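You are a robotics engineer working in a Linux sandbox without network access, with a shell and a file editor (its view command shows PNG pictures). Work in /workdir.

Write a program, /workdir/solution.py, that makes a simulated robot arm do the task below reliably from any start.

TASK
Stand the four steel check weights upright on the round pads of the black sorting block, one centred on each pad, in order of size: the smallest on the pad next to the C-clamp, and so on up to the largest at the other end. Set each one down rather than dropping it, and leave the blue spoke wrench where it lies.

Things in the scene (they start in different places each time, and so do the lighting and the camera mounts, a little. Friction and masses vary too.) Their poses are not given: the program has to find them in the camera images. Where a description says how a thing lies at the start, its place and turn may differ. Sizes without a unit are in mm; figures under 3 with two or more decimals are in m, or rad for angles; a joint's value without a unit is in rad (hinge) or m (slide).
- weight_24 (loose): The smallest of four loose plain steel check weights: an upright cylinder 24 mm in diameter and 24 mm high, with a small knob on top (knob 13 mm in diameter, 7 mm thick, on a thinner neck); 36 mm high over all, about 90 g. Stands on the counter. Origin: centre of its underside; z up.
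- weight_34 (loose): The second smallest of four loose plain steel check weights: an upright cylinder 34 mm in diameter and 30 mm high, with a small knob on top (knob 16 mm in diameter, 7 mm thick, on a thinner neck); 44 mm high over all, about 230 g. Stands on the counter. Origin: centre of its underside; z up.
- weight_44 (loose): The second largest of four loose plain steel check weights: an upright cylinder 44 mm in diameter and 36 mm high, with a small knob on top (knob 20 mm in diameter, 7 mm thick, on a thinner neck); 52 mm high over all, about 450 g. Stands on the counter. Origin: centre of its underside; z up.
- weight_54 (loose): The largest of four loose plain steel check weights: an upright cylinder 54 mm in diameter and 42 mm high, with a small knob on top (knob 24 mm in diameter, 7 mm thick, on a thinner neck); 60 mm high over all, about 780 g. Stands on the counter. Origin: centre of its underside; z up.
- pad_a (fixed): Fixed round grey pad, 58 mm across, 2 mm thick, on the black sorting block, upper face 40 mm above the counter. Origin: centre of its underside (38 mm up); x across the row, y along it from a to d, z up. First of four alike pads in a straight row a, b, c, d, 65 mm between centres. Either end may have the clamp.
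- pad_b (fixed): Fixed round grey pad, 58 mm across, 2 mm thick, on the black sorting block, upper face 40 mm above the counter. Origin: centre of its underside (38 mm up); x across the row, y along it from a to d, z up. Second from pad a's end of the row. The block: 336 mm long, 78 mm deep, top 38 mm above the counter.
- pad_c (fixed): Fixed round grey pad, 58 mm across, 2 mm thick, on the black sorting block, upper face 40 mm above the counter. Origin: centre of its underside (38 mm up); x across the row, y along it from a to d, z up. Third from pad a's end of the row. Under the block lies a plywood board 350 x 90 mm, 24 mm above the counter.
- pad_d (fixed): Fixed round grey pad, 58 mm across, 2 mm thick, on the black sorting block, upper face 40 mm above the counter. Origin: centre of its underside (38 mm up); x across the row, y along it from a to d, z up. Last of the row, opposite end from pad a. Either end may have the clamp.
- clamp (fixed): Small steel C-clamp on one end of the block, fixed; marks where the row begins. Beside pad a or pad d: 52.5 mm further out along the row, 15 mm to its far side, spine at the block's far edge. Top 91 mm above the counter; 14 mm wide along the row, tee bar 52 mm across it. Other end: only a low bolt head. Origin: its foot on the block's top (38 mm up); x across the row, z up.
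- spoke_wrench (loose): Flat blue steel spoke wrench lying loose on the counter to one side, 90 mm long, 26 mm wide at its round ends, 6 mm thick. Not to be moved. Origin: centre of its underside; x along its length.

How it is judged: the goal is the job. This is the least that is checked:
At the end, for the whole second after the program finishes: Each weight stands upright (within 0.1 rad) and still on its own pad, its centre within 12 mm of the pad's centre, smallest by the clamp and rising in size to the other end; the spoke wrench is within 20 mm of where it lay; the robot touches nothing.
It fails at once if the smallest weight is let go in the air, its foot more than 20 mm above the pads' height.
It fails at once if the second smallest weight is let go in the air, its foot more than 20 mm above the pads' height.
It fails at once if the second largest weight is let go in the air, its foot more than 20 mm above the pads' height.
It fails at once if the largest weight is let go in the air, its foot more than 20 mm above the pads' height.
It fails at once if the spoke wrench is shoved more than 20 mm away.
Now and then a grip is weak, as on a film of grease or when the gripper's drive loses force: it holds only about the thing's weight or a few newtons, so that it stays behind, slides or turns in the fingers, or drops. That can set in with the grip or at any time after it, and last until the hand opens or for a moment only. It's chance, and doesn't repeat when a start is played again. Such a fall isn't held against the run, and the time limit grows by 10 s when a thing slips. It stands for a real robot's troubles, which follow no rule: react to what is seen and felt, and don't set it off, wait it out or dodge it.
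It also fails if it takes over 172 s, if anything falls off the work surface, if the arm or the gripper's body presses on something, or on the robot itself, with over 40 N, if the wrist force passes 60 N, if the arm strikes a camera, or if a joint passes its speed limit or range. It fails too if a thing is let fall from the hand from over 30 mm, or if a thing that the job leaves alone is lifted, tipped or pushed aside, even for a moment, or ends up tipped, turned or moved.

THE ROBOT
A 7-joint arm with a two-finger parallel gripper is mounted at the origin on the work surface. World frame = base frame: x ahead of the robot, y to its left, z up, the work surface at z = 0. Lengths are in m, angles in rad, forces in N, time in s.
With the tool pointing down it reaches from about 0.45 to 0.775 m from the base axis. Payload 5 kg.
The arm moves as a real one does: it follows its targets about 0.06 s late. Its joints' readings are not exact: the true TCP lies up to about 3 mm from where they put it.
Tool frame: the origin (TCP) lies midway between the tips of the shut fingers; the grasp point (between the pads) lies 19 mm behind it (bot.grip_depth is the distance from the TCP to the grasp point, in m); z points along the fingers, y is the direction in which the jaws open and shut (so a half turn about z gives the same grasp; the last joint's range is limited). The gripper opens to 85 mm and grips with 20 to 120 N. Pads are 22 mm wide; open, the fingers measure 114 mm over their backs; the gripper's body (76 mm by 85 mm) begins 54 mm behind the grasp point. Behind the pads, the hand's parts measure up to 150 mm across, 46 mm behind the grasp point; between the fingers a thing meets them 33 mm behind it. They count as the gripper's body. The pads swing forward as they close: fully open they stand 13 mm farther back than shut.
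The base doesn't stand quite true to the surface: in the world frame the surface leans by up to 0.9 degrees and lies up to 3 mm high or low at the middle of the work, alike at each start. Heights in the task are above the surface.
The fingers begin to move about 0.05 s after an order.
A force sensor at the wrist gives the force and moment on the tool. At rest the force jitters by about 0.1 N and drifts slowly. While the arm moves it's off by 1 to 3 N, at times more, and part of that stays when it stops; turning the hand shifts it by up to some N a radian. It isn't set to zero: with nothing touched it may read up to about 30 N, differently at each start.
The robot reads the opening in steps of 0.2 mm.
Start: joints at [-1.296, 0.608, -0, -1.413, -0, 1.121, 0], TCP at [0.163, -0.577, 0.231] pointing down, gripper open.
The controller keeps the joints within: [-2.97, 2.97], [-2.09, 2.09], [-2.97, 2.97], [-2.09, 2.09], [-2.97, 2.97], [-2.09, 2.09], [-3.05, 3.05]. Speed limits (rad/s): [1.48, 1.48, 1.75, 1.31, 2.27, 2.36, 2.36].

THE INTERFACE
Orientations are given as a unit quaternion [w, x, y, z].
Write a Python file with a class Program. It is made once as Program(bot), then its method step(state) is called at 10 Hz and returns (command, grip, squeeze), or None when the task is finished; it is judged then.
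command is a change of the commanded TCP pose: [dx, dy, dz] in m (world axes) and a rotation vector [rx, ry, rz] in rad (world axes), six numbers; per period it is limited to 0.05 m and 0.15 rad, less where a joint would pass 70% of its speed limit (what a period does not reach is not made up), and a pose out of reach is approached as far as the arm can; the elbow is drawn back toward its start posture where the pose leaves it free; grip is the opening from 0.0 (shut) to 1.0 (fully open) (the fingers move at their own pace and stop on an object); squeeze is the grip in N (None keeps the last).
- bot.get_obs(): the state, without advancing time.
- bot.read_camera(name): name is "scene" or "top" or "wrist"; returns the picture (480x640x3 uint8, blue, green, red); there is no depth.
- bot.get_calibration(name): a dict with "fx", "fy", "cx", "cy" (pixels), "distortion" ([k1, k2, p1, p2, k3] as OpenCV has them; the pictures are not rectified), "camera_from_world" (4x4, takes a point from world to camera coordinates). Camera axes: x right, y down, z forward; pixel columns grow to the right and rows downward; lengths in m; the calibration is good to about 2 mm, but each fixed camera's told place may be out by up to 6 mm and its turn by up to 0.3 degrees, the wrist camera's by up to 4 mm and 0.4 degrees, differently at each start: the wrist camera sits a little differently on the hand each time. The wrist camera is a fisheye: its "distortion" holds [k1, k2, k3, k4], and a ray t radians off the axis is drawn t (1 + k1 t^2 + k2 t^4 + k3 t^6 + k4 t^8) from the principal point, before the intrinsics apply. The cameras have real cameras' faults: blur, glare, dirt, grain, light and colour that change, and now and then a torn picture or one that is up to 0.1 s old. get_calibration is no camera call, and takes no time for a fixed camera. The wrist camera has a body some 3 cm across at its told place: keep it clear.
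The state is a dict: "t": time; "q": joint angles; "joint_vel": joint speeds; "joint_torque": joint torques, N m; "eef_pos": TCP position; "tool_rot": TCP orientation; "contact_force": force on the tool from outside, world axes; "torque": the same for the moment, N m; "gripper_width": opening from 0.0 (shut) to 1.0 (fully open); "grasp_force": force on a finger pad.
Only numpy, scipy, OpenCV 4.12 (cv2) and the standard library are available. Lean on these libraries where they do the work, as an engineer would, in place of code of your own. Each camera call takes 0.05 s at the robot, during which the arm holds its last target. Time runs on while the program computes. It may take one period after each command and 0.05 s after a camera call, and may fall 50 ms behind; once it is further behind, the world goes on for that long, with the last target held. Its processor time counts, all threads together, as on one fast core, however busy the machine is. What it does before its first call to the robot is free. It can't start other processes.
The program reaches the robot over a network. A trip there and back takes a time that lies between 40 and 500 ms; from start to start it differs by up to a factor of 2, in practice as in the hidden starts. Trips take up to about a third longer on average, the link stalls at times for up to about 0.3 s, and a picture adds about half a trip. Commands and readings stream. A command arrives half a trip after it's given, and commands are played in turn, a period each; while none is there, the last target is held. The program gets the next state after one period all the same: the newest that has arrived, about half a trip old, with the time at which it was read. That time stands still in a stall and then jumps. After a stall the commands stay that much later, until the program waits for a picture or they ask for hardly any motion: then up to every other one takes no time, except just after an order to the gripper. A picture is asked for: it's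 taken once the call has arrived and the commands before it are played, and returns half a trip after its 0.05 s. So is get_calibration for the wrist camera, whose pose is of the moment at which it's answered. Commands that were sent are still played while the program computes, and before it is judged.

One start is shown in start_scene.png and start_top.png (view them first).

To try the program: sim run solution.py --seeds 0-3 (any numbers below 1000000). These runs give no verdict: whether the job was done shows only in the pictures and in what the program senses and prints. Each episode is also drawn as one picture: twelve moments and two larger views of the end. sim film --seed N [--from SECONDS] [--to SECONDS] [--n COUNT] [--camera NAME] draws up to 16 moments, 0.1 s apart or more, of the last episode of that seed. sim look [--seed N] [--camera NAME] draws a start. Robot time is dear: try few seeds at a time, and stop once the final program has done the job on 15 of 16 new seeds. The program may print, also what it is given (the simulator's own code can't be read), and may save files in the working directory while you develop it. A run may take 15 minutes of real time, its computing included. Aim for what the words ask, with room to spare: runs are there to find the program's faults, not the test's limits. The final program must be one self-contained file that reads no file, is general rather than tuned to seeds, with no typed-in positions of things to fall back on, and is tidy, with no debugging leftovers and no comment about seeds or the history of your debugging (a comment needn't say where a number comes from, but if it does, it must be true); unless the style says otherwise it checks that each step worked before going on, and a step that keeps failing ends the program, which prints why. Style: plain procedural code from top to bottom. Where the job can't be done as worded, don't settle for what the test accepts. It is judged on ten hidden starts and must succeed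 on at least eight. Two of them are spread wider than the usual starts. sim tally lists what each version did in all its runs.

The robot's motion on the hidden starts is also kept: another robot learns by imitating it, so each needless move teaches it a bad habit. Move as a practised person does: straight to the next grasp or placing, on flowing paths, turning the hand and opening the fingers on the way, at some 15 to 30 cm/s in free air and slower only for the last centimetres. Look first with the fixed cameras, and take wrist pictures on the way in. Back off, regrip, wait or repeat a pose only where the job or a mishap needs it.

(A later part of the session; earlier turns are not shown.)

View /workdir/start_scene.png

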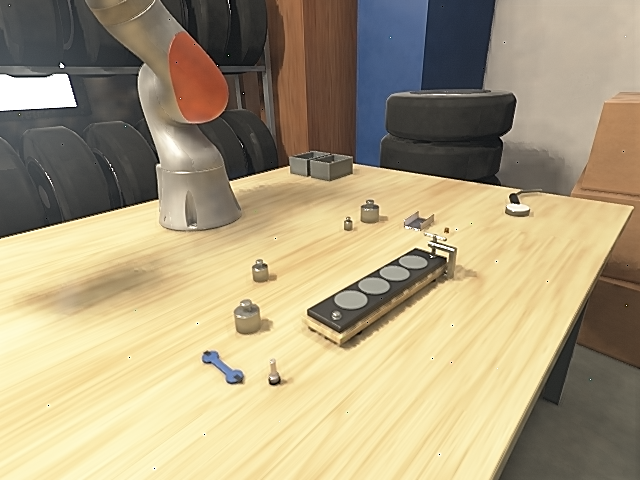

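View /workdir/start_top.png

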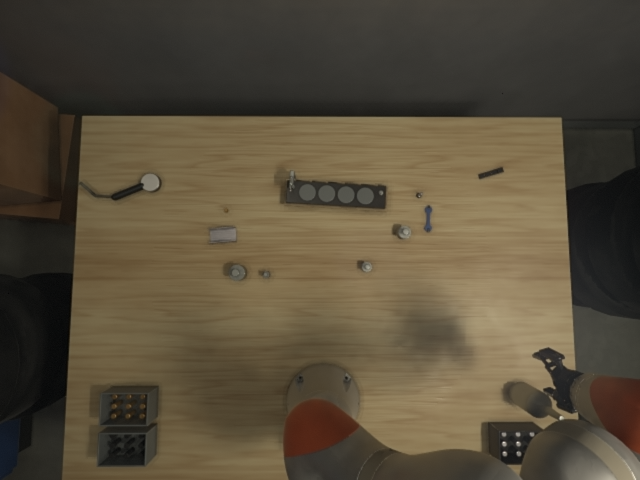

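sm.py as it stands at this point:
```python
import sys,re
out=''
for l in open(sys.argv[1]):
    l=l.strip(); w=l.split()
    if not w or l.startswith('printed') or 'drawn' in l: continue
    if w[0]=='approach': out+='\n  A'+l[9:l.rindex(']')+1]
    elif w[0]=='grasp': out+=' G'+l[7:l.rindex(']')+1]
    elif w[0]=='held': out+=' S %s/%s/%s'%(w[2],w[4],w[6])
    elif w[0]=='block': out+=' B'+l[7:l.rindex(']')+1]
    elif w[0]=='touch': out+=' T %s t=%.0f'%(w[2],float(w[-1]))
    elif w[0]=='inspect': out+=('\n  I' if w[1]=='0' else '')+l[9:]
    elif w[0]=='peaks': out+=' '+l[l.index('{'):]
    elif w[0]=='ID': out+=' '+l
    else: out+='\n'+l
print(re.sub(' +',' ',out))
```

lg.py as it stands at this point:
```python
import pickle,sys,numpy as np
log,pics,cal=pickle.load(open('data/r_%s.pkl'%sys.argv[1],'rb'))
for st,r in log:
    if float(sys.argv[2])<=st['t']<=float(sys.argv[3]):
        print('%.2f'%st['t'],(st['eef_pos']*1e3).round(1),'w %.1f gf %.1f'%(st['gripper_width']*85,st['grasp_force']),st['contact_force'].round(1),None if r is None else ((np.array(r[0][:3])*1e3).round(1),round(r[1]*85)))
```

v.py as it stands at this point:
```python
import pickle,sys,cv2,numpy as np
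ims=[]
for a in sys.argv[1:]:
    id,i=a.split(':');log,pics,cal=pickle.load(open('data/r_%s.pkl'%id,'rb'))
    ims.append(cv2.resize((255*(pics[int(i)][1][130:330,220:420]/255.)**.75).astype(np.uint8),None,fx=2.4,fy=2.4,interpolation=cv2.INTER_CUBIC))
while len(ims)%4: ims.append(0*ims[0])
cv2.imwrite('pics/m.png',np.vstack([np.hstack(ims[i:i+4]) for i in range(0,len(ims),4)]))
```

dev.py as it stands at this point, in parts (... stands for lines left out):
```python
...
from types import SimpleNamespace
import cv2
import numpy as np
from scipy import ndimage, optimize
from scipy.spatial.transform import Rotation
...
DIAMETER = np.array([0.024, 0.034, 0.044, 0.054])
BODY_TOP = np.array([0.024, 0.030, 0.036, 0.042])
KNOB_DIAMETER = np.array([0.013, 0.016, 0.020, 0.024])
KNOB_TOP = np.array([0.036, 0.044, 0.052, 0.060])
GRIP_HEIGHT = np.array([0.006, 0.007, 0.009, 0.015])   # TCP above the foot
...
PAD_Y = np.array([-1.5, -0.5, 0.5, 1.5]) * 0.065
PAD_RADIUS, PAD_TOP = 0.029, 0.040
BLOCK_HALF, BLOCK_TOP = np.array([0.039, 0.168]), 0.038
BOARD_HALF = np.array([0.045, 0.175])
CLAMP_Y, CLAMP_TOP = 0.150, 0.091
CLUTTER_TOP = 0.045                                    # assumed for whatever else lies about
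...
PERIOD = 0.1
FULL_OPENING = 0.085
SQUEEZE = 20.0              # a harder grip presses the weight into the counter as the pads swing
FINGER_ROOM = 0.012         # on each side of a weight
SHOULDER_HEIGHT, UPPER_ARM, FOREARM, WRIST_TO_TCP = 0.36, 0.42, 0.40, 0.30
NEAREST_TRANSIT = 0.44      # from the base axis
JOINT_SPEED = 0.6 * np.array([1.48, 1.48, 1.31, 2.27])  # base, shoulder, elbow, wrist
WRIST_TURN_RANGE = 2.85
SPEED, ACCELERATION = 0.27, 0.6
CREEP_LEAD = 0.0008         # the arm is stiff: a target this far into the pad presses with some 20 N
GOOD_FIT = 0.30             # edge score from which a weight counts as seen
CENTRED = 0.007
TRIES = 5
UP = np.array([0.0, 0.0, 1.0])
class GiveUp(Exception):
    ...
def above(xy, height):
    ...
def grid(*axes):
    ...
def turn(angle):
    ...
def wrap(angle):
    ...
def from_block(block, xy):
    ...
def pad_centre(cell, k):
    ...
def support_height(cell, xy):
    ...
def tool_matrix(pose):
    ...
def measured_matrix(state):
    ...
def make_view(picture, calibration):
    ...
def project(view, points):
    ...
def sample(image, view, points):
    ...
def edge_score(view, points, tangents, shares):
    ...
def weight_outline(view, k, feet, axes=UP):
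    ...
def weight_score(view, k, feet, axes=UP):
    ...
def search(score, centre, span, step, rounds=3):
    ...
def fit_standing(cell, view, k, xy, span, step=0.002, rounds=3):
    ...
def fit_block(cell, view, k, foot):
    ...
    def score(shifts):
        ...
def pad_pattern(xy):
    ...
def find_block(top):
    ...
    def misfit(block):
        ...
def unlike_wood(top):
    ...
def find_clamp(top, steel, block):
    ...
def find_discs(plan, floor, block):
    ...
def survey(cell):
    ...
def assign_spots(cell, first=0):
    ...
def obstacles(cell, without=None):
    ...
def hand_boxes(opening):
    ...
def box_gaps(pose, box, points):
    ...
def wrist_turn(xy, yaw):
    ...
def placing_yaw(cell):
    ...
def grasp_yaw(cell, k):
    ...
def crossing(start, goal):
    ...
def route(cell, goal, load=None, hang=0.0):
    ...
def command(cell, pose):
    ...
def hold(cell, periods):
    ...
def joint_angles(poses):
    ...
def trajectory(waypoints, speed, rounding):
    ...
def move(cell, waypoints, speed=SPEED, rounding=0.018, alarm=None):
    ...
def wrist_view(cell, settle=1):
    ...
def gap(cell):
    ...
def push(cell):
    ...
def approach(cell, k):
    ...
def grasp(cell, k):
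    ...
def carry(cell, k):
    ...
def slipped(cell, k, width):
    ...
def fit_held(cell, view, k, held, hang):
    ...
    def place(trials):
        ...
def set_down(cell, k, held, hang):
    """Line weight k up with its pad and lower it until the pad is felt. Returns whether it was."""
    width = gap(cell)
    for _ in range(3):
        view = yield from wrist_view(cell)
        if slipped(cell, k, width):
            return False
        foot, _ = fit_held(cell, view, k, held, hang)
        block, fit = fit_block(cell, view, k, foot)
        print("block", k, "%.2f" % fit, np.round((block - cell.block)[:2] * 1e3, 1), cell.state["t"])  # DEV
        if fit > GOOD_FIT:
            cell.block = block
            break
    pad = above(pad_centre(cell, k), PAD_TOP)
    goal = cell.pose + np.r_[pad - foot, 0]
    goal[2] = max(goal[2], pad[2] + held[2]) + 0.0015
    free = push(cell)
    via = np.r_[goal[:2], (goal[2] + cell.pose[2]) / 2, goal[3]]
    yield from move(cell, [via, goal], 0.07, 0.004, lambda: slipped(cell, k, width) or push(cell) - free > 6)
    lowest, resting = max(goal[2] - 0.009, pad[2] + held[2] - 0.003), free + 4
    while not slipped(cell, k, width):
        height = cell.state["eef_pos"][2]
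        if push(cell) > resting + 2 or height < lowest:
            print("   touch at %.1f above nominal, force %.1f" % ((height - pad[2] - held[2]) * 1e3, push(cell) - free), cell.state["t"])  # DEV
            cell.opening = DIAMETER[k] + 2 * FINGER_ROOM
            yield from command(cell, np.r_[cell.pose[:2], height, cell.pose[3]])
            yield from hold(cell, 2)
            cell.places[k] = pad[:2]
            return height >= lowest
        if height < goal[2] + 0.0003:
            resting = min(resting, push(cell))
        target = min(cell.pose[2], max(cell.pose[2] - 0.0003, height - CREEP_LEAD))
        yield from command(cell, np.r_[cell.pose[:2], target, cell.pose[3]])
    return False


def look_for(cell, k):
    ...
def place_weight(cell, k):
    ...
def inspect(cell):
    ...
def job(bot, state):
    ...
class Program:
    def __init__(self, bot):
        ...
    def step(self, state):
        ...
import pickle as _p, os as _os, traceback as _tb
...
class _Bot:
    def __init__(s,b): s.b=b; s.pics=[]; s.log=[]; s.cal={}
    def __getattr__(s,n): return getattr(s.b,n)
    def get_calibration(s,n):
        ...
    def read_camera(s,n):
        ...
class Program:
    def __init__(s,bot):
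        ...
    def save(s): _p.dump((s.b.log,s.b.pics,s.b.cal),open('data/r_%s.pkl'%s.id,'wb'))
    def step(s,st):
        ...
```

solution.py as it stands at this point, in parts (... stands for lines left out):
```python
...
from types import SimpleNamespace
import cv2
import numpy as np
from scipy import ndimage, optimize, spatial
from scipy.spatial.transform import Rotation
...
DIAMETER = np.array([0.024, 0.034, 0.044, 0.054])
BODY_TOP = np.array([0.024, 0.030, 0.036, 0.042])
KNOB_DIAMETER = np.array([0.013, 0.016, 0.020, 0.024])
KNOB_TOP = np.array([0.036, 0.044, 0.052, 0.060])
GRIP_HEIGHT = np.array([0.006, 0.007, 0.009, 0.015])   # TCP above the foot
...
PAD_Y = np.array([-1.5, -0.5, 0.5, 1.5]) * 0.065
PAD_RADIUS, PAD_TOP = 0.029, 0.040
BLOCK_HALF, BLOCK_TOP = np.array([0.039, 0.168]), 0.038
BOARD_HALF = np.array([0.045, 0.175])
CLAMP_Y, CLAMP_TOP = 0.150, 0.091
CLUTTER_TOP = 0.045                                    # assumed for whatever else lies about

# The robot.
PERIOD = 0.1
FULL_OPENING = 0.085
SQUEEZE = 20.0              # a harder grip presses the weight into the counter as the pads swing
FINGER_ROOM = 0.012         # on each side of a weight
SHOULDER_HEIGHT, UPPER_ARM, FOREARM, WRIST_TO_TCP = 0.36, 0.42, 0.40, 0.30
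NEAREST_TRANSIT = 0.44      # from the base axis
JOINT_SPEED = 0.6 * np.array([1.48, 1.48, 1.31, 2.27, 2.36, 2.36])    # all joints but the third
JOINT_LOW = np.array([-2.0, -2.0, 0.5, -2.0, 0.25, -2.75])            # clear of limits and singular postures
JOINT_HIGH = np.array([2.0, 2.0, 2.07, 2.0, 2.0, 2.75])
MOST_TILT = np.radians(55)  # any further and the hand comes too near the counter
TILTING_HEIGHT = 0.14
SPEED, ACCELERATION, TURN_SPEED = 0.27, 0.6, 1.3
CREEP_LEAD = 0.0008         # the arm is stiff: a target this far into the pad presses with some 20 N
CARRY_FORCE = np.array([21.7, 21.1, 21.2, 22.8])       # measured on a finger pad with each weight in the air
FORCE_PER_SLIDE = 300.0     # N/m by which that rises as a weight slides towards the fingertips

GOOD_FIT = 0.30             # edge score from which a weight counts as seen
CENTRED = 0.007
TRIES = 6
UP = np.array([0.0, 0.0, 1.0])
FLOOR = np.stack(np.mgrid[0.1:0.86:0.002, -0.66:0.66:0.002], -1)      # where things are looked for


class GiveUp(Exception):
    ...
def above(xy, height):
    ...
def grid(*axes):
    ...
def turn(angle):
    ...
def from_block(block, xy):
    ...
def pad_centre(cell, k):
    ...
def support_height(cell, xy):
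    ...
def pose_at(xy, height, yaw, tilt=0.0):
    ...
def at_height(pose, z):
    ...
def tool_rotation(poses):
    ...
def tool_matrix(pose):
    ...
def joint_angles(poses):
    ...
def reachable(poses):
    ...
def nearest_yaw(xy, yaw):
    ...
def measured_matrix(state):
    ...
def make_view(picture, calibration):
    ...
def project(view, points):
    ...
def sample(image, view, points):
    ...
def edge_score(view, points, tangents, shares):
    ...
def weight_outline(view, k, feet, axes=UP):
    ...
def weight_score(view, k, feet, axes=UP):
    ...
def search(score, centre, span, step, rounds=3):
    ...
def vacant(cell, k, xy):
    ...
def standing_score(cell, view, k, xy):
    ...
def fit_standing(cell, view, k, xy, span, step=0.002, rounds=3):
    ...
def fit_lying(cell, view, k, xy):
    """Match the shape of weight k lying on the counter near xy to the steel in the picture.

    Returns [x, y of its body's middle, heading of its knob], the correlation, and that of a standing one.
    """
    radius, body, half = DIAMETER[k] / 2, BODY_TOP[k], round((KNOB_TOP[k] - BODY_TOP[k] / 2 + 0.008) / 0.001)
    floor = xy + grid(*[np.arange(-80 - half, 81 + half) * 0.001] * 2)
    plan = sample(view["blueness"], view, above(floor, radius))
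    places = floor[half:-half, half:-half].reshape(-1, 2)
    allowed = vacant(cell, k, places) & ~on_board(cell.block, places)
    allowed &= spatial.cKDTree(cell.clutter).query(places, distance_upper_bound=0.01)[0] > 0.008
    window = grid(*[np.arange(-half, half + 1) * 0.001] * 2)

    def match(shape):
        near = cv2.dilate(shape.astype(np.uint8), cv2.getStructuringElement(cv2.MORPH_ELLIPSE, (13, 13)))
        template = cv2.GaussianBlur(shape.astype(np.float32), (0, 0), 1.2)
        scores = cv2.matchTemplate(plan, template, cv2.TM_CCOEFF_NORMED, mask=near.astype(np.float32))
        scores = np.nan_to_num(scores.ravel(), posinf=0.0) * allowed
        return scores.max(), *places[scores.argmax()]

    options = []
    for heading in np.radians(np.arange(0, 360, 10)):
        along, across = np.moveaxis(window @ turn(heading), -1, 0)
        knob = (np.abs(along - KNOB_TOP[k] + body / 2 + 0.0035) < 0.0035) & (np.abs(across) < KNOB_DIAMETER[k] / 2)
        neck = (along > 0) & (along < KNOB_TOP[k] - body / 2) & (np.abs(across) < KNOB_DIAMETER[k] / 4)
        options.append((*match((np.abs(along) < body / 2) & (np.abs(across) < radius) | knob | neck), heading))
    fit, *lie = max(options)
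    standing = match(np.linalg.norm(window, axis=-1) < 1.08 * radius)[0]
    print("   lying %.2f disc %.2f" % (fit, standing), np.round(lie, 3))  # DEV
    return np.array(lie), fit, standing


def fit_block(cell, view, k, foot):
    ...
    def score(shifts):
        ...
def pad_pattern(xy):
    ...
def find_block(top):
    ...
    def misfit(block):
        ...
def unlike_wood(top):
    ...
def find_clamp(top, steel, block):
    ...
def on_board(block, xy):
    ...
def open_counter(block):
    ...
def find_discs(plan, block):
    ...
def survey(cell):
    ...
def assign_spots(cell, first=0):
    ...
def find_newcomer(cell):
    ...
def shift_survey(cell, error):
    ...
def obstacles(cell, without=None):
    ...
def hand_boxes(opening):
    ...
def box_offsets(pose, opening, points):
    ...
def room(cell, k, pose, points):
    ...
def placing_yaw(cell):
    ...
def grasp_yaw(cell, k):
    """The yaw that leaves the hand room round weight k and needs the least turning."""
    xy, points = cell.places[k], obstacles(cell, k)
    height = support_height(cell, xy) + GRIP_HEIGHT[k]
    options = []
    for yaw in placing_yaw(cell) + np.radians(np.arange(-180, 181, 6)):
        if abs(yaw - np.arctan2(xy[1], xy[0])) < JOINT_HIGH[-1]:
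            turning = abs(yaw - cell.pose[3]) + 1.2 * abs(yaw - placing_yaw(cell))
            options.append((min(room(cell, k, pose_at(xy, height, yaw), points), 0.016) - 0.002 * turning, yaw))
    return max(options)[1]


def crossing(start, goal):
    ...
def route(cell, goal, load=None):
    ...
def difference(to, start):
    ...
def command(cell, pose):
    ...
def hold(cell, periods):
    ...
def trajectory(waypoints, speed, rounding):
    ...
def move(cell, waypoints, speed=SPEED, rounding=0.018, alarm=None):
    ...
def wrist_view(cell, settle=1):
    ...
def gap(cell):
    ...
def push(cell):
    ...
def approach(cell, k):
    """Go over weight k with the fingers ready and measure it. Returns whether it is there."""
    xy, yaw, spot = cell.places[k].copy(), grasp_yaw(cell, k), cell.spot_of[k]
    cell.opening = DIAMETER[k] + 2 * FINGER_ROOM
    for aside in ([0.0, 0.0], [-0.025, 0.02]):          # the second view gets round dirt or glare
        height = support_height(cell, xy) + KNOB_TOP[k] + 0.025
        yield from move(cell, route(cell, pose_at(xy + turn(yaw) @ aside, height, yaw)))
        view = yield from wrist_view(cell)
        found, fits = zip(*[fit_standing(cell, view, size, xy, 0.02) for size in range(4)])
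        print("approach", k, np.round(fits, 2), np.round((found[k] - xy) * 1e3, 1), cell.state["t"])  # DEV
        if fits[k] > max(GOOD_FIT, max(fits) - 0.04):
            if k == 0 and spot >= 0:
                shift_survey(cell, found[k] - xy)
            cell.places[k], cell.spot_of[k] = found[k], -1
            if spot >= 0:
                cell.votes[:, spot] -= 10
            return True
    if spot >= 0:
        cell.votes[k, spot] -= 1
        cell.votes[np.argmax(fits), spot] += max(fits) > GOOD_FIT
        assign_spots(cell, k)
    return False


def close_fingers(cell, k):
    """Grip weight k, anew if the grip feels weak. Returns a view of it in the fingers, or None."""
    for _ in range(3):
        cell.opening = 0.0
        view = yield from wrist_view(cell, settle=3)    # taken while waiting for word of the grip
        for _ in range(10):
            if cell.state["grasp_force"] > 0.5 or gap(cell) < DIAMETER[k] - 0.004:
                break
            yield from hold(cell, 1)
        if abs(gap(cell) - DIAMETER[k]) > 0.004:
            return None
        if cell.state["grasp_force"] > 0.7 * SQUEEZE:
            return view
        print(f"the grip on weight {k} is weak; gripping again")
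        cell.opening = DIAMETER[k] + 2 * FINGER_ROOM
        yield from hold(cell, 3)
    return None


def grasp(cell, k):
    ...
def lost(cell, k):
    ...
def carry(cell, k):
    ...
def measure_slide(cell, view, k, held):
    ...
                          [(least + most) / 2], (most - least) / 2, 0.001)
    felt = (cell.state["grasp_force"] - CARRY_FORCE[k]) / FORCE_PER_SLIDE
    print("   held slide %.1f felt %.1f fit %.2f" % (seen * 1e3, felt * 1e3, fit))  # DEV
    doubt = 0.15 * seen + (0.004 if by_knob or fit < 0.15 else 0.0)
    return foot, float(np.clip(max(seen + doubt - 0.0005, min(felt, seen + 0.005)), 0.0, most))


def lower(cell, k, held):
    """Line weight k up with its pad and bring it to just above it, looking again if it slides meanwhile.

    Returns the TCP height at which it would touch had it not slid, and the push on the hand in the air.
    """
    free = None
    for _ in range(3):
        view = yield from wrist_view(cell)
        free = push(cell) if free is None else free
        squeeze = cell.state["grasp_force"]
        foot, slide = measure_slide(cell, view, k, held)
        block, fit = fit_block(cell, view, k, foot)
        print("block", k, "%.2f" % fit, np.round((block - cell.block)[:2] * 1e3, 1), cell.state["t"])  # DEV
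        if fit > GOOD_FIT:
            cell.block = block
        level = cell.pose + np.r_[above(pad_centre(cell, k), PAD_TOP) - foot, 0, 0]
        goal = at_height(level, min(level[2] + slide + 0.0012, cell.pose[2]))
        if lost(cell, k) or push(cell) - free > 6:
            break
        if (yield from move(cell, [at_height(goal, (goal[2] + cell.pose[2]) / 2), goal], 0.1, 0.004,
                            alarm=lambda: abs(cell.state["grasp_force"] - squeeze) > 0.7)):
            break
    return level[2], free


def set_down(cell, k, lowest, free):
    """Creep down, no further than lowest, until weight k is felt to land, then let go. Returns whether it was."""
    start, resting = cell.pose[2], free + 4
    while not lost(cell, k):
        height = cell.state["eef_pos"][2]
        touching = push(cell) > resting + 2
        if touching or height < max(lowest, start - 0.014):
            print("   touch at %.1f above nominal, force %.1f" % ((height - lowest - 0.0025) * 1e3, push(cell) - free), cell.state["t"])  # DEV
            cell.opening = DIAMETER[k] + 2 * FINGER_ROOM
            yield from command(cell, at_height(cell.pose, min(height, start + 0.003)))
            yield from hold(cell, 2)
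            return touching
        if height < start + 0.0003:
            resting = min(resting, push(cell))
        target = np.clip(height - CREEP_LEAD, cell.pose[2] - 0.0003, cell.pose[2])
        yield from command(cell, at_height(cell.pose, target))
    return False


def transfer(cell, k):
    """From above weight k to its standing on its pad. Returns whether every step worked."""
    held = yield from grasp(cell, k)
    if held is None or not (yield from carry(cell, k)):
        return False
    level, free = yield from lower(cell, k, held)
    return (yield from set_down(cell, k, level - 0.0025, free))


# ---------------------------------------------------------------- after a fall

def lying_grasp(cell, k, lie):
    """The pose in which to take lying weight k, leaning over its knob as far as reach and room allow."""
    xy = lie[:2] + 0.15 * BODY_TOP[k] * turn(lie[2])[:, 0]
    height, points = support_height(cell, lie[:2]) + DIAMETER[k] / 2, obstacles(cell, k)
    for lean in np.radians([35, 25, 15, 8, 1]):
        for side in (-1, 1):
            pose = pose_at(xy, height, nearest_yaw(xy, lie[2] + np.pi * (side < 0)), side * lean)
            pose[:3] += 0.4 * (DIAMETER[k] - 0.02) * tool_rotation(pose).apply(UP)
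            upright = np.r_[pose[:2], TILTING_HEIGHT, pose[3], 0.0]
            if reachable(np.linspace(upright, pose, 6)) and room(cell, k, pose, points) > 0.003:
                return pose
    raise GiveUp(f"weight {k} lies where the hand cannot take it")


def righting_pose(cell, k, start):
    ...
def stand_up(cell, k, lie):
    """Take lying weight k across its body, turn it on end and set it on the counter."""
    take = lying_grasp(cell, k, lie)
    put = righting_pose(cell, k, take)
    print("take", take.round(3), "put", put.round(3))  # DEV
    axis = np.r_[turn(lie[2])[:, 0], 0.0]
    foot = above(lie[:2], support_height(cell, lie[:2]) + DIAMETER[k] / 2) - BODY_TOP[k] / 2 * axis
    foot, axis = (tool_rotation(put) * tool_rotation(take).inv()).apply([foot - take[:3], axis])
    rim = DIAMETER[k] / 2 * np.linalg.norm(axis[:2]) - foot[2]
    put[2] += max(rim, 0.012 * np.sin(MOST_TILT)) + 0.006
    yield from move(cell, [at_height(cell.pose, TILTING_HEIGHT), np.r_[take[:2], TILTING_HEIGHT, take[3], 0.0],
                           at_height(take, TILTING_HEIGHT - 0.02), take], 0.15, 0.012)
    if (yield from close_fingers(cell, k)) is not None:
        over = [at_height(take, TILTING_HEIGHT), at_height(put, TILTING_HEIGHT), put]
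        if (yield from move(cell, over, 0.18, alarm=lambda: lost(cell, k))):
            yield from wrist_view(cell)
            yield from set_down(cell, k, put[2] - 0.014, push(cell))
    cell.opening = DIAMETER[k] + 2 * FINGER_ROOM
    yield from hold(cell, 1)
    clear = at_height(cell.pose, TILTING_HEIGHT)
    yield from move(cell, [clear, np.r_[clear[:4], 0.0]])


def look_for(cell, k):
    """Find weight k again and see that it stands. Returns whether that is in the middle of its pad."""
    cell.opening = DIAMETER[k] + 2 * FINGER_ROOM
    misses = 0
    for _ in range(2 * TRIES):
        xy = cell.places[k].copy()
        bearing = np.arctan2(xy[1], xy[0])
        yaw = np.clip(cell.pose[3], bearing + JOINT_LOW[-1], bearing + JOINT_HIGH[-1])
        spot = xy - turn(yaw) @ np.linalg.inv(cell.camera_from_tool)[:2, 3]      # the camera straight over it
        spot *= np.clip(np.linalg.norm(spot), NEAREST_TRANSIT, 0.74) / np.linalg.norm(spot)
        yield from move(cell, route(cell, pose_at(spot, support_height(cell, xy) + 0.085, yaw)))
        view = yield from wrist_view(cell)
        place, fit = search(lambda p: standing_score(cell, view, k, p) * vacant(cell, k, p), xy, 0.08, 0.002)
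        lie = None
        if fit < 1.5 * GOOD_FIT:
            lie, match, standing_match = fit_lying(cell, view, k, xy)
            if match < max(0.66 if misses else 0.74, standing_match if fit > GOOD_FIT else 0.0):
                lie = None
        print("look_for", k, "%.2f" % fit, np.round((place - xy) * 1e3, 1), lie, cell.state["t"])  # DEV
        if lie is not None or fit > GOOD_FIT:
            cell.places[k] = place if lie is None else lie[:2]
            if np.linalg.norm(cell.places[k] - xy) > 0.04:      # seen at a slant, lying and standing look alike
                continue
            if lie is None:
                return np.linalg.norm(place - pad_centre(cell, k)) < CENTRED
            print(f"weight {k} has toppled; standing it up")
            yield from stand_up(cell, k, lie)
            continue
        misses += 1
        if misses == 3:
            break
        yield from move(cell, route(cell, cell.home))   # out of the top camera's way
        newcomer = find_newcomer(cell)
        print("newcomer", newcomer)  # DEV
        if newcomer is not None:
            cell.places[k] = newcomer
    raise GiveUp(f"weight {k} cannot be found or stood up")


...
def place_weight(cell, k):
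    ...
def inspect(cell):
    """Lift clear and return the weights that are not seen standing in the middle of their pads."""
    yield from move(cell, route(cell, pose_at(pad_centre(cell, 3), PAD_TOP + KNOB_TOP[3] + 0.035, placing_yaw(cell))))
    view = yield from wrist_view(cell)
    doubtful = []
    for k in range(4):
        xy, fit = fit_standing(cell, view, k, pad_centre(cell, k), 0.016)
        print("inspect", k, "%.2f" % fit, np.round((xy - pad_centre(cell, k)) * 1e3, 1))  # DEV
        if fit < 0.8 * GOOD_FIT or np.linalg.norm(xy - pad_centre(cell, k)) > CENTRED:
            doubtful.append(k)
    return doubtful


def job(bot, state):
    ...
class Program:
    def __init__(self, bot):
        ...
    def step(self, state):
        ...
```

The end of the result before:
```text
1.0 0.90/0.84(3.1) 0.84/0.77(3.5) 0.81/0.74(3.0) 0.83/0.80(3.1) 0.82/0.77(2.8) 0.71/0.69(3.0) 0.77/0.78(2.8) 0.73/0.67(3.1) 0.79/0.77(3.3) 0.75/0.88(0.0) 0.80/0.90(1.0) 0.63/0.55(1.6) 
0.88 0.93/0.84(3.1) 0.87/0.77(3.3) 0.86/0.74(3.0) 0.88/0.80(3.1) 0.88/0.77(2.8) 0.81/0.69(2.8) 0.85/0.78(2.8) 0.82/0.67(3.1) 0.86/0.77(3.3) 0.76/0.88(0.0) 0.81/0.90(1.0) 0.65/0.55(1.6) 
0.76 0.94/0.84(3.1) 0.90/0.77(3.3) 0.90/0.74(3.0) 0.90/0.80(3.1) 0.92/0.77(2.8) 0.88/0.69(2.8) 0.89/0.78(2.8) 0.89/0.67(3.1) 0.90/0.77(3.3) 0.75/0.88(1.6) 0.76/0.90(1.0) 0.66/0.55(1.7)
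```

```bash
cd /workdir; python3 - <<'E'
s=open('solution.py').read()
def rep(a,b,n=1):
    global s
    assert s.count(a)==n,(s.count(a),a); s=s.replace(a,b)
def section(a,b,new):
    global s
    i=s.index(a);j=s.index(b,i); s=s[:i]+new+s[j:]
section('    """Match the shape','    radius, body, half','''    """Weight k lying on the counter near xy, as [x, y of its body's middle, heading of its knob], or None."""
''')
rep('''        options.append((*match((np.abs(along) < body / 2) & (np.abs(across) < radius) | knob | neck), heading))
''','''        ridge = (np.abs(along) < body / 2) & (np.abs(across) < 0.75 * radius)     # the flanks mirror the wood
        options.append((*match(ridge | knob | neck), heading))
''')
rep('    return np.array(lie), fit, standing','    return np.array(lie) if fit > max(0.78, standing) else None')
section('        lie = None\n        if fit','        print("look_for"','        lie = fit_lying(cell, view, k, xy) if fit < 1.5 * GOOD_FIT else None\n')
open('solution.py','w').write(s)
E
cat solution.py rec.py drop.py > devd.py; sim run devd.py --seeds 20,21,24,25 > o.txt; python3 sm.py o.txt
```

```text

seed 20: ran (58.52 s, 1.68 s of it while the program computed) {'wrist_N': 14.44, 'joint_speed': 0.62} ID 9142
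 A0 [0.48 0.26 0.19 0.19] [0.9 4.8] G 0.45 [-0.4 -1. ]
DROP 0 9 7.8583
weight 0 was not held, or not felt on its pad
lying 0.93 disc 0.83 [0.432 0.197 3.142]
look_for 0 0.33 [ 2.9 -9.1] [0.43172309 0.19741579 3.14159265] 10.55
weight 0 has toppled; standing it up
take [ 0.428 0.197 0.01 0. -0.14 ] put [ 0.428 0.237 -0. -1.571 0.96 ]
lying 0.89 disc 0.78 [0.43 0.195 2.967]
look_for 0 0.34 [ 2. -2.3] [0.43035116 0.19542065 2.96705973] 17.2417
weight 0 has toppled; standing it up
take [ 0.427 0.196 0.01 -0.175 -0.14 ] put [ 0.347 0.356 -0. -1.222 0.96 ] T 5.1 t=28
look_for 0 0.57 [ 8. -10.8] None 31.8667
 A0 [0.42 0.21 0.2 0.14] [-0.4 -0.8] G 0.49 [ 0.2 -0.8] S 0.2/0.3/0.25 B 0.64 [-0.4 0. ] T -0.0 t=41
 A1 [0.33 0.49 0.24 0.19] [0. 0.3] G 0.46 [ 0. -0.6]
DROP 1 11 45.9417 S 25.7/-70.3/0.09 B 0.77 [0. 0.]
weight 1 was not held, or not felt on its pad
lying 0.62 disc 0.47 [0.527 0.103 4.712]
look_for 1 0.24 [78.5 72.7] None 48.85
newcomer [0.406 0.046]
lying 0.90 disc 0.84 [0.405 0.048 1.745]
look_for 1 0.28 [1.7 1.7] [0.405 0.048 1.74532925] 56.8333
weight 1 has toppled; standing it up
stopped: weight 1 lies where the hand cannot take it
seed 21: stopped at 59.23 s: the force at the wrist passed 60 N (59.23 s, 1.5 s of it while the program computed) {'wrist_N': 64.21, 'joint_speed': 0.59} ID 8814
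 A0 [0.56 0.34 0.25 0.2 ] [-6. -3.5] G 0.36 [-1.8 -0.4]
DROP 0 8 7.65
weight 0 was not held, or not felt on its pad
lying 0.89 disc 0.79 [0.493 0.18 3.316]
look_for 0 0.30 [-6.9 -3.1] [0.49273197 0.17970178 3.31612558] 10.6417
weight 0 has toppled; standing it up
take [ 0.489 0.179 0.01 0.175 -0.14 ] put [ 0.449 0.179 -0. -0.873 0.96 ]
lying 0.86 disc 0.84 [0.493 0.179 3.316]
look_for 0 0.29 [3.7 0. ] [0.49334831 0.17916253 3.31612558] 17.775
weight 0 has toppled; standing it up
take [ 0.49 0.179 0.01 0.175 -0.14 ] put [ 0.45 0.179 -0. -0.873 0.96 ] T 4.1 t=29
look_for 0 0.48 [ 8.5 -12. ] None 32.4417
 A0 [0.49 0.26 0.2 0.15] [0.5 4.3] G 0.32 [-1.6 -0.2]
weight 0 was not held, or not felt on its pad
look_for 0 0.52 [3.7 0. ] None 39.425
 A0 [0.52 0.3 0.18 0.17] [-1.1 0. ] G 0.31 [-1.6 -0.2] S 0.4/0.5/0.26 B 0.65 [-0.2 -1.5] T -0.4 t=47
 A1 [0.37 0.59 0.34 0.24] [ 1.1 -0.2] G 0.39 [-1.2 -0.6]
DROP 1 13 52.4333
weight 1 was not held, or not felt on its pad
look_for 1 0.52 [23.3 38.5] None 55.675
look_for 1 0.51 [-0.2 -0.3] None 57.0083
 A1 [0.35 0.5 0.24 0.13] [0. 0.]
seed 24: ran (95.63 s, 2.04 s of it while the program computed) {'wrist_N': 17.02, 'joint_speed': 0.68} ID 5573
 A0 [0.34 0.22 0.23 0.13] [ 8.5 -11.1] G 0.43 [1. 2.4]
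DROP 0 7 8.425
weight 0 was not held, or not felt on its pad
lying 0.71 disc 0.85 [0.56 0.136 1.745]
look_for 0 0.39 [ 7.7 -5.7] None 12.0667
 A0 [0.36 0.2 0.24 0.12] [-1.7 0. ] G 0.43 [1. 2.4] S 0.2/0.1/0.38 B 0.60 [-1.1 0.6] T 0.1 t=21
 A1 [0.23 0.42 0.21 0.22] [-1.2 1.5] G 0.44 [1. 2.4]
DROP 1 12 25.9667 S 35.7/-70.3/0.04 B 0.75 [ 0.2 -0.4]
weight 1 was not held, or not felt on its pad
lying 0.83 disc 0.74 [ 0.514 -0.072 5.76 ]
look_for 1 0.29 [-34.3 50.9] [ 0.51428687 -0.07223527 5.75958653] 29.125
lying 0.90 disc 0.80 [ 0.516 -0.074 5.76 ]
look_for 1 0.32 [ 2.5 -0.5] [ 0.51628687 -0.07423527 5.75958653] 30.9833
weight 1 has toppled; standing it up
take [ 0.518 -0.075 0.012 -0.524 0.436] put [ 0.558 0.045 0. -1.047 -0.96 ] T 8.2 t=43
look_for 1 0.47 [1.2 6.3] None 47.0083
 A1 [0.24 0.43 0.25 0.2 ] [0.3 1.7] G 0.38 [-0.4 2.2] S 0.2/0.5/0.36 B 0.70 [ 0.2 -0.4] T -0.1 t=56
 A2 [0.24 0.22 0.34 0.22] [-1.5 0. ] G 0.46 [0.8 2.2]
DROP 2 15 62.3 S 42.8/-70.7/0.06 B 0.74 [0. 0.2]
weight 2 was not held, or not felt on its pad
look_for 2 0.53 [ 23.2 -27.7] None 66.45
 A2 [0.2 0.19 0.33 0.19] [ 0.8 -0.3] G 0.42 [0.2 2.2] S -0.1/-0.1/0.43 B 0.68 [ 0.2 -0.2] T 0.0 t=75
 A3 [0.26 0.23 0.22 0.37] [-1.5 1.2] G 0.46 [0.6 2.4]
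DROP 3 9 79.8667
weight 3 was not held, or not felt on its pad
look_for 3 0.49 [17.7 8.8] None 83.3583
 A3 [0.27 0.24 0.22 0.35] [0. 0.] G 0.45 [0.4 2.4] S 0.3/0.1/0.44 B 0.66 [0.4 0. ] T -0.1 t=92
 I 0.34 [1.1 2.3] 0.40 [0.8 0.8] 0.55 [1.5 0.3] 0.37 [ 0. -0.3]
seed 25: ran (126.09 s, 2.3 s of it while the program computed) {'wrist_N': 12.72, 'joint_speed': 0.7} ID 9128
 A0 [0.54 0.32 0.27 0.2 ] [7.2 5.5] G 0.40 [0. 1.8]
DROP 0 14 8.8333
weight 0 was not held, or not felt on its pad
lying 0.91 disc 0.76 [ 0.609 -0.021 5.76 ]
look_for 0 0.31 [ 38. -42.8] [ 0.60882232 -0.02090833 5.75958653] 12.5333
lying 0.92 disc 0.80 [ 0.606 -0.02 5.76 ]
look_for 0 0.30 [-2.3 0.9] [ 0.60582232 -0.01990833 5.75958653] 14.3667
weight 0 has toppled; standing it up
take [ 0.609 -0.022 0.011 2.618 -0.017] put [ 0.569 -0.022 0. 2.094 0.96 ] T 6.3 t=29
look_for 0 0.51 [-8. 14.3] None 32.9083
 A0 [0.54 0.25 0.24 0.15] [4.3 3.2] G 0.41 [-0.4 1.8] S 0.0/0.0/0.43 B 0.63 [ 0.7 -3.4] T 0.0 t=44
 A1 [0.4 0.57 0.29 0.26] [-0.5 -3.5] G 0.51 [0.2 2.2]
DROP 1 13 49.1417 S 22.0/-70.3/0.09 B 0.73 [0.6 0. ]
weight 1 was not held, or not felt on its pad
lying 0.90 disc 0.77 [ 0.541 -0.211 5.061]
look_for 1 0.30 [ 3.2 -36.5] [ 0.54086599 -0.21126305 5.06145483] 52.7417
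weight 1 has toppled; standing it up
take [ 0.542 -0.214 0.011 1.92 -0.262] put [ 0.502 -0.214 -0. 1.92 0.96 ] T 7.5 t=65
resync [-0.0003 -0.0001 -0.0013 -0.0105 -0.0014 0.0002] 0.0018032754077392803
look_for 1 0.56 [-4. 12.] None 70.6583
 A1 [0.35 0.58 0.31 0.21] [3.7 3.2] G 0.48 [-0.6 2.2] S 0.7/-0.3/0.52 B 0.71 [0. 0.2] T -0.1 t=81
 A2 [0.31 0.28 0.5 0.26] [ 1.1 -6.9] G 0.54 [1.2 1.8]
DROP 2 10 87.2333
weight 2 was not held, or not felt on its pad
look_for 2 0.58 [19.1 22.5] None 90.3583
 A2 [0.32 0.35 0.55 0.32] [-3.7 2.5] G 0.51 [-1.8 2.4] S 1.7/0.0/0.49 B 0.72 [ 0.4 -0.6] T 0.0 t=101
 A3 [0.39 0.3 0.33 0.6 ] [ 0.3 -3.5] G 0.56 [0.6 2. ]
DROP 3 14 107.3083 S 36.0/-76.0/0.18 B 0.68 [0. 0.2]
weight 3 was not held, or not felt on its pad
look_for 3 0.54 [ 31.1 -38.8] None 111.475
look_for 3 0.57 [-0.8 -0.5] None 113.0333
 A3 [0.39 0.28 0.33 0.56] [-1.7 1.5] G 0.53 [0. 2.2] S 14.7/11.3/0.60 B 0.67 [ 0.2 -0.4] T 13.5 t=123
 I 0.31 [0.8 0. ] 0.46 [ 0.8 -0.5] 0.57 [ 0. -0.9] 0.58 [-0.5 -0.8]
4 run
```

```bash
cd /workdir; python3 lg.py 8814 13 16; echo; python3 lg.py 8814 57 60;  python3 v.py 8814:4 8814:5 8814:6 8814:-1 8814:-2 5573:2 5573:-4 5573:-3; sim film --seed 21 --from 58.5 --to 59.3 --n 8 --camera wrist
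```

View /workdir/pics/m.png

```text
13.08 [490.1 178.3 133.7] w 48.0 gf 0.0 [-4.8  6.8  1.1] (array([  0. ,   0. , -14.7]), 48)
13.18 [489.6 179.1 126.8] w 48.0 gf 0.0 [-6.8  6.1  0.8] (array([  0. ,   0. , -14.7]), 48)
13.28 [489.4 179.1 116.2] w 48.0 gf 0.0 [-8.3  4.2  1.2] (array([  0. ,   0. , -14.7]), 48)
13.36 [489.4 179.2 105. ] w 48.0 gf 0.0 [-6.2  5.7 -0.6] (array([  0. ,   0. , -14.7]), 48)
13.49 [489.5 179.2  85.6] w 48.0 gf 0.0 [-6.4  5.8 -0.8] (array([  0. ,   0. , -14.3]), 48)
13.59 [489.4 179.1  70.8] w 48.0 gf 0.0 [-5.8  5.  -0. ] (array([  0. ,   0. , -11.3]), 48)
13.68 [489.4 179.1  58.5] w 48.0 gf 0.0 [-7.1  4.3 -0.8] (array([ 0. ,  0. , -5.8]), 48)
13.79 [489.4 179.1  41.4] w 48.0 gf 0.0 [-5.6  5.1 -1.3] (array([ 0. ,  0. , -1.5]), 48)
13.89 [489.4 179.1  27.6] w 48.0 gf 0.0 [-5.6  6.  -1.8] (array([0., 0., 0.]), 0)
13.98 [489.3 179.1  17.6] w 48.0 gf 0.0 [-5.   5.7 -2. ] (array([0., 0., 0.]), 0)
14.07 [489.3 179.1  12.2] w 48.0 gf 0.0 [-6.   5.4 -2.5] (array([0., 0., 0.]), 0)
14.18 [489.3 179.1  10.4] w 48.0 gf 0.0 [-5.2  5.8 -0.9] (array([0. , 0. , 1.4]), 0)
14.73 [489.5 179.1  10.4] w 23.1 gf 13.9 [-5.2  5.   0.5] (array([0. , 0. , 5.8]), 0)
14.84 [489.5 179.1  10.4] w 23.1 gf 13.0 [-5.1  5.3  0.7] (array([ 0. ,  0. , 11.5]), 0)
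14.93 [489.4 179.1  10.7] w 23.1 gf 12.5 [-5.8  5.7 -1.4] (array([ 0.,  0., 16.]), 0)
15.03 [489.3 179.1  12.4] w 23.1 gf 8.4 [-5.7  5.6 -1.2] (array([-0. ,  0. , 17.6]), 0)
15.13 [489.3 179.2  18.4] w 18.7 gf 10.0 [-6.5  5.7  7.4] (array([-0. ,  0. , 17.6]), 0)
15.24 [489.5 179.1  29.6] w 1.4 gf 0.0 [-5.7  5.9 -3.8] (array([-0. ,  0. ,  8.8]), 0)
15.32 [489.3 179.1  40.2] w 0.0 gf 0.0 [-5.6  6.5 -1.5] (array([0., 0., 0.]), 48)
15.43 [489.4 179.1  58.9] w 0.0 gf 0.0 [-5.1  3.8 -1.5] (array([0. , 0. , 1.3]), 48)
15.53 [489.5 179.2  76.4] w 0.0 gf 0.0 [-6.7  5.1  4. ] (array([0., 0., 5.]), 48)
15.62 [489.6 179.2  86. ] w 0.0 gf 0.0 [-5.5  5.5 -0.8] (array([ 0. ,  0. , 10.1]), 48)
15.72 [489.6 179.2  89.4] w 8.3 gf 0.0 [-5.3  5.7 -0.1] (array([ 0. ,  0. , 14.1]), 48)
15.83 [489.4 179.1  90.2] w 24.4 gf 0.0 [-5.2  5.4 -1.4] (array([ 0. ,  0. , 12.4]), 48)
15.93 [489.3 179.1  93.9] w 38.1 gf 0.0 [-5.7  6.1 -1.5] (array([0., 0., 6.]), 48)

57.23 [588.8 -96.7  85.1] w 58.0 gf 0.0 [-5.9  5.  -0.9] (array([-1.5,  5.7, -0.3]), 58)
57.31 [588.8 -96.7  85.1] w 58.0 gf 0.0 [-5.9  4.8 -0.8] (array([-3. , 11.4, -0.6]), 58)
57.40 [588.8 -96.5  85.1] w 58.0 gf 0.0 [-5.7  4.2 -0.8] (array([-4.3, 16.3, -1.2]), 58)
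57.53 [587.9 -93.7  84.9] w 58.0 gf 0.0 [-5.8  4.1 -0.4] (array([-4.2, 15.9, -3.3]), 58)
57.63 [586.1 -86.4  84.6] w 58.0 gf 0.0 [-5.8  4.  -0.8] (array([-2.6,  9.8, -5.4]), 58)
57.73 [583.  -74.7  83.9] w 58.0 gf 0.0 [-4.9  3.5 -1.8] (array([-1.1,  4.1, -4.1]), 58)
57.77 [581.3 -68.2  83.4] w 58.0 gf 0.0 [-5.8  5.4 -1. ] (array([-0.2,  0.9, -1.1]), 58)
57.93 [576.1 -48.4  80. ] w 58.0 gf 0.0 [-7.2  7.4  0. ] (array([0., 0., 0.]), 58)
58.00 [574.1 -40.5  76.8] w 58.0 gf 0.0 [-7.   5.1  0.1] (array([ 0. , -0. , -1.4]), 58)
picture: /workdir/pics/part_1_21.png
```

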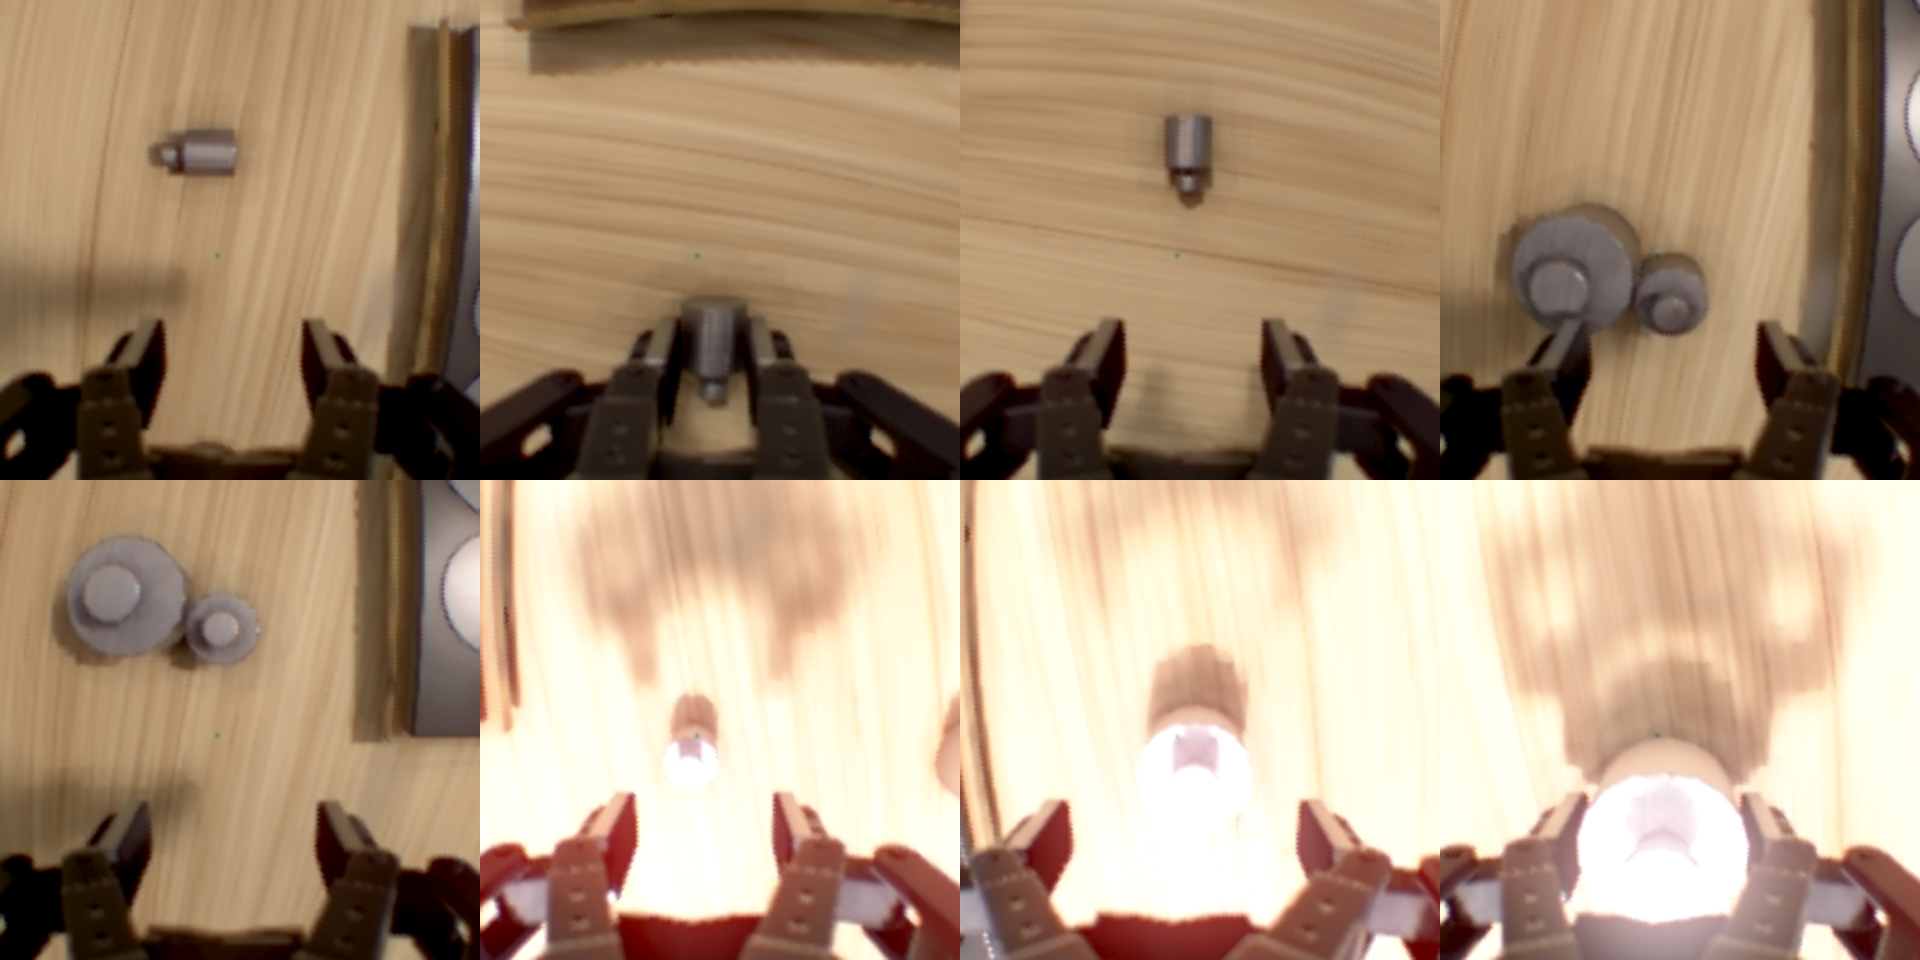

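```bash
cd /workdir; python3 - <<'E'
s=open('solution.py').read()
def rep(a,b,n=1):
    global s
    assert s.count(a)==n,(s.count(a),a); s=s.replace(a,b)
def section(a,b,new):
    global s
    i=s.index(a);j=s.index(b,i); s=s[:i]+new+s[j:]
rep('''            options.append((min(room(cell, k, pose_at(xy, height, yaw), points), 0.016) - 0.002 * turning, yaw))
    return max(options)[1]''','''            clearance = min(room(cell, k, pose_at(xy, height, yaw), points), 0.016)
            options.append((turning + 0.07 / (clearance + 0.001), yaw))
    return min(options)[1]''')
rep('0.7 * SQUEEZE','0.85 * SQUEEZE')
rep('''    for aside in ([0.0, 0.0], [-0.025, 0.02]):          # the second view gets round dirt or glare
''','''    for aside, enough in (([0.0, 0.0], GOOD_FIT), ([-0.025, 0.02], FAIR_FIT)):  # the second gets round dirt or glare
''')
rep('fits[k] > max(GOOD_FIT, max(fits)','fits[k] > max(enough, max(fits)')
rep('GOOD_FIT = 0.30             # edge score from which a weight counts as seen','GOOD_FIT, FAIR_FIT, SURE_FIT = 0.30, 0.24, 0.45        # edge scores from which a thing counts as seen')
rep('0.8 * GOOD_FIT','FAIR_FIT');rep('1.5 * GOOD_FIT','SURE_FIT')
section('def lower(','def set_down','''def lower(cell, k, held):
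    """Line weight k up with its pad and bring it to just above it, looking again if it slides meanwhile.

    Returns the TCP height at which it would touch had it not slid, and the push on the hand in the air;
    or None if it is gone.
    """
    result = None
    for tries_left in (2, 1, 0):
        view = yield from wrist_view(cell)
        squeeze = cell.state["grasp_force"]
        if lost(cell, k) or squeeze < 0.5 and not tries_left:
            return None
        if squeeze < 0.5:
            continue
        foot, slide = measure_slide(cell, view, k, held)
        block, fit = fit_block(cell, view, k, foot)
        print("block", k, "%.2f" % fit, np.round((block - cell.block)[:2] * 1e3, 1), cell.state["t"])  # DEV
        if fit > GOOD_FIT:
            cell.block = block
        level = cell.pose + np.r_[above(pad_centre(cell, k), PAD_TOP) - foot, 0, 0]
        goal = at_height(level, min(level[2] + slide + 0.0012, cell.pose[2]))
        result = level[2], push(cell) if result is None else result[1]
        if push(cell) - result[1] > 6:
            break
        if (yield from move(cell, [at_height(goal, (goal[2] + cell.pose[2]) / 2), goal], 0.1, 0.004,
                            alarm=lambda: tries_left and abs(cell.state["grasp_force"] - squeeze) > 0.7)):
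            break
    return result


''')
rep('height < max(lowest, start - 0.014)','height < lowest')
rep('''    level, free = yield from lower(cell, k, held)
    return (yield from set_down(cell, k, level - 0.0025, free))''','''    lowered = yield from lower(cell, k, held)
    if lowered is None:
        return False
    level, free = lowered
    return (yield from set_down(cell, k, level - 0.0025, free))''')
rep('''            upright = np.r_[pose[:2], TILTING_HEIGHT, pose[3], 0.0]
            if reachable(np.linspace(upright, pose, 6)) and room''','''            way = np.linspace(upright_over(pose), at_height(pose, TILTING_HEIGHT), 6)
            if reachable(np.vstack([way, pose])) and room''')
rep('''[at_height(cell.pose, TILTING_HEIGHT), np.r_[take[:2], TILTING_HEIGHT, take[3], 0.0],
                           at_height(take, TILTING_HEIGHT - 0.02), take], 0.15, 0.012)''','''[at_height(cell.pose, TILTING_HEIGHT), upright_over(take),
                           at_height(take, TILTING_HEIGHT), take], 0.15, 0.012)''')
rep('''    clear = at_height(cell.pose, TILTING_HEIGHT)
    yield from move(cell, [clear, np.r_[clear[:4], 0.0]])''','''    yield from move(cell, [at_height(cell.pose, TILTING_HEIGHT), upright_over(cell.pose)])''')
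rep('''        spot *= np.clip(np.linalg.norm(spot), NEAREST_TRANSIT, 0.74) / np.linalg.norm(spot)
''','')
rep('pose_at(spot, support','pose_at(within_reach(spot), support')
rep('def lying_grasp','''def within_reach(xy):
    return xy * np.clip(np.linalg.norm(xy), NEAREST_TRANSIT, FARTHEST_TRANSIT) / np.linalg.norm(xy)


def upright_over(pose):
    return np.r_[within_reach(pose[:2]), TILTING_HEIGHT, pose[3], 0.0]


def lying_grasp''')
rep('NEAREST_TRANSIT = 0.44      # from the base axis','NEAREST_TRANSIT, FARTHEST_TRANSIT = 0.44, 0.74         # from the base axis')
open('solution.py','w').write(s)
E
cat > slide.py <<'E'

_g=grasp
def grasp(cell,k):
    h=yield from _g(cell,k)
    if h is None: return h
    rng=np.random.default_rng(int(cell.places[k][0]*1e3)); body=BODY_TOP[k]-GRIP_HEIGHT[k]
    up=[rng.uniform(.003,body-.005),KNOB_TOP[k]-GRIP_HEIGHT[k]-rng.uniform(.004,.008)][int(k+cell.clamp_side*.5+.5)%2]
    print('UP %.1f'%(up*1e3))
    cell.opening=DIAMETER[k]+.004; yield from hold(cell,3)
    yield from move(cell,[at_height(cell.pose,cell.pose[2]+up)])
    cell.opening=0; yield from hold(cell,9)
    return h
E
cat solution.py slide.py rec.py > devs.py; sim run devs.py --seeds 24,26,27 > o.txt; python3 sm.py o.txt
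```

```text

seed 24: ran (58.48 s, 0.38 s of it while the program computed) {'wrist_N': 14.86, 'joint_speed': 0.59} ID 5573
 A0 [0.37 0.23 0.25 0.14] [ 8.3 -10.8] G 0.43 [1.2 2.4]
UP 4.2 S 4.8/-30.9/0.40 B 0.62 [-0.9 0.2] T 4.1 t=15
 A1 [0.23 0.42 0.22 0.21] [-1.2 1.1] G 0.44 [1. 2.4]
UP 32.1 S 32.0/-5.2/0.33 B 0.69 [ 0.2 -0.4] T 31.8 t=29
 A2 [0.24 0.23 0.38 0.23] [-1.2 -0.5] G 0.46 [0.4 2.2]
UP 19.9 S 20.7/-0.4/0.33 B 0.66 [ 0.6 -0.4] T 20.0 t=42
 A3 [0.26 0.24 0.22 0.39] [-1.2 0.8] G 0.47 [0.4 2.4]
UP 40.9 S 42.4/-9.3/0.32 B 0.66 [0. 0.4] T 40.9 t=55
 I 0.32 [0.8 2. ] 0.40 [0.5 0.8] 0.56 [ 1.7 -0.8] 0.36 [-0.3 -0.8]
seed 26: ran (53.48 s, 0.42 s of it while the program computed) {'wrist_N': 21.82, 'joint_speed': 0.47} ID 0098
 A0 [0.5 0.27 0.24 0.17] [ 5.5 -4.5] G 0.34 [-1.4 0.4]
UP 25.6 S 30.0/-7.4/0.19 B 0.60 [0. 0.6] T 25.6 t=16
 A1 [0.26 0.44 0.24 0.18] [-4.8 2.5] G 0.36 [0.2 0. ]
UP 12.9 S 32.6/-4.7/0.18 B 0.68 [-0.2 0.2]
weight 1 was not held, or not felt on its pad
look_for 1 0.52 [-2. 0.8] None 25.8083
 A2 [0.23 0.29 0.45 0.26] [-2.3 -1.7] G 0.42 [0.3 0.6]
UP 36.4 S 34.2/-4.9/0.18 B 0.62 [ 0.9 -0.2] T 36.8 t=40
 A3 [0.28 0.23 0.31 0.46] [-3.5 4.5] G 0.48 [0.4 0. ]
UP 4.4 S 4.2/-0.5/0.37 B 0.64 [0.6 0.4] T 4.6 t=50
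 I 0.37 [-1.2 1.7] 0.48 [-3.5 0.7] 0.57 [-1.1 0.8] 0.51 [-0.9 0.5]
seed 27: ran (50.48 s, 0.46 s of it while the program computed) {'wrist_N': 14.96, 'joint_speed': 0.6} ID 5914
 A0 [0.46 0.25 0.19 0.13] [-7.5 1.7] G 0.35 [-1.2 -2.8]
UP 12.3 S 14.2/-6.8/0.22 B 0.63 [-0.9 2.6] T 12.1 t=14
 A1 [0.32 0.49 0.26 0.2 ] [0. 3.5] G 0.44 [ 1.8 -2.8]
UP 30.6 S 26.2/-3.3/0.16 B 0.71 [ 0.2 -0.8] T 30.3 t=26
 A2 [0.26 0.36 0.49 0.32] [-1.5 2.8] G 0.44 [ 0. -2.6]
UP 18.2 S 19.1/-0.4/0.45 B 0.70 [0.4 0. ] T 18.3 t=38
 A3 [0.3 0.29 0.34 0.57] [0.3 0. ] G 0.47 [ 1. -2.6]
UP 39.2 S 30.4/-9.1/0.33 B 0.67 [0.6 0. ] T 39.5 t=47
 I 0.36 [0. 1.5] 0.46 [-0.5 1.2] 0.55 [0.5 1.5] 0.54 [-1.2 0.3]
3 run
```

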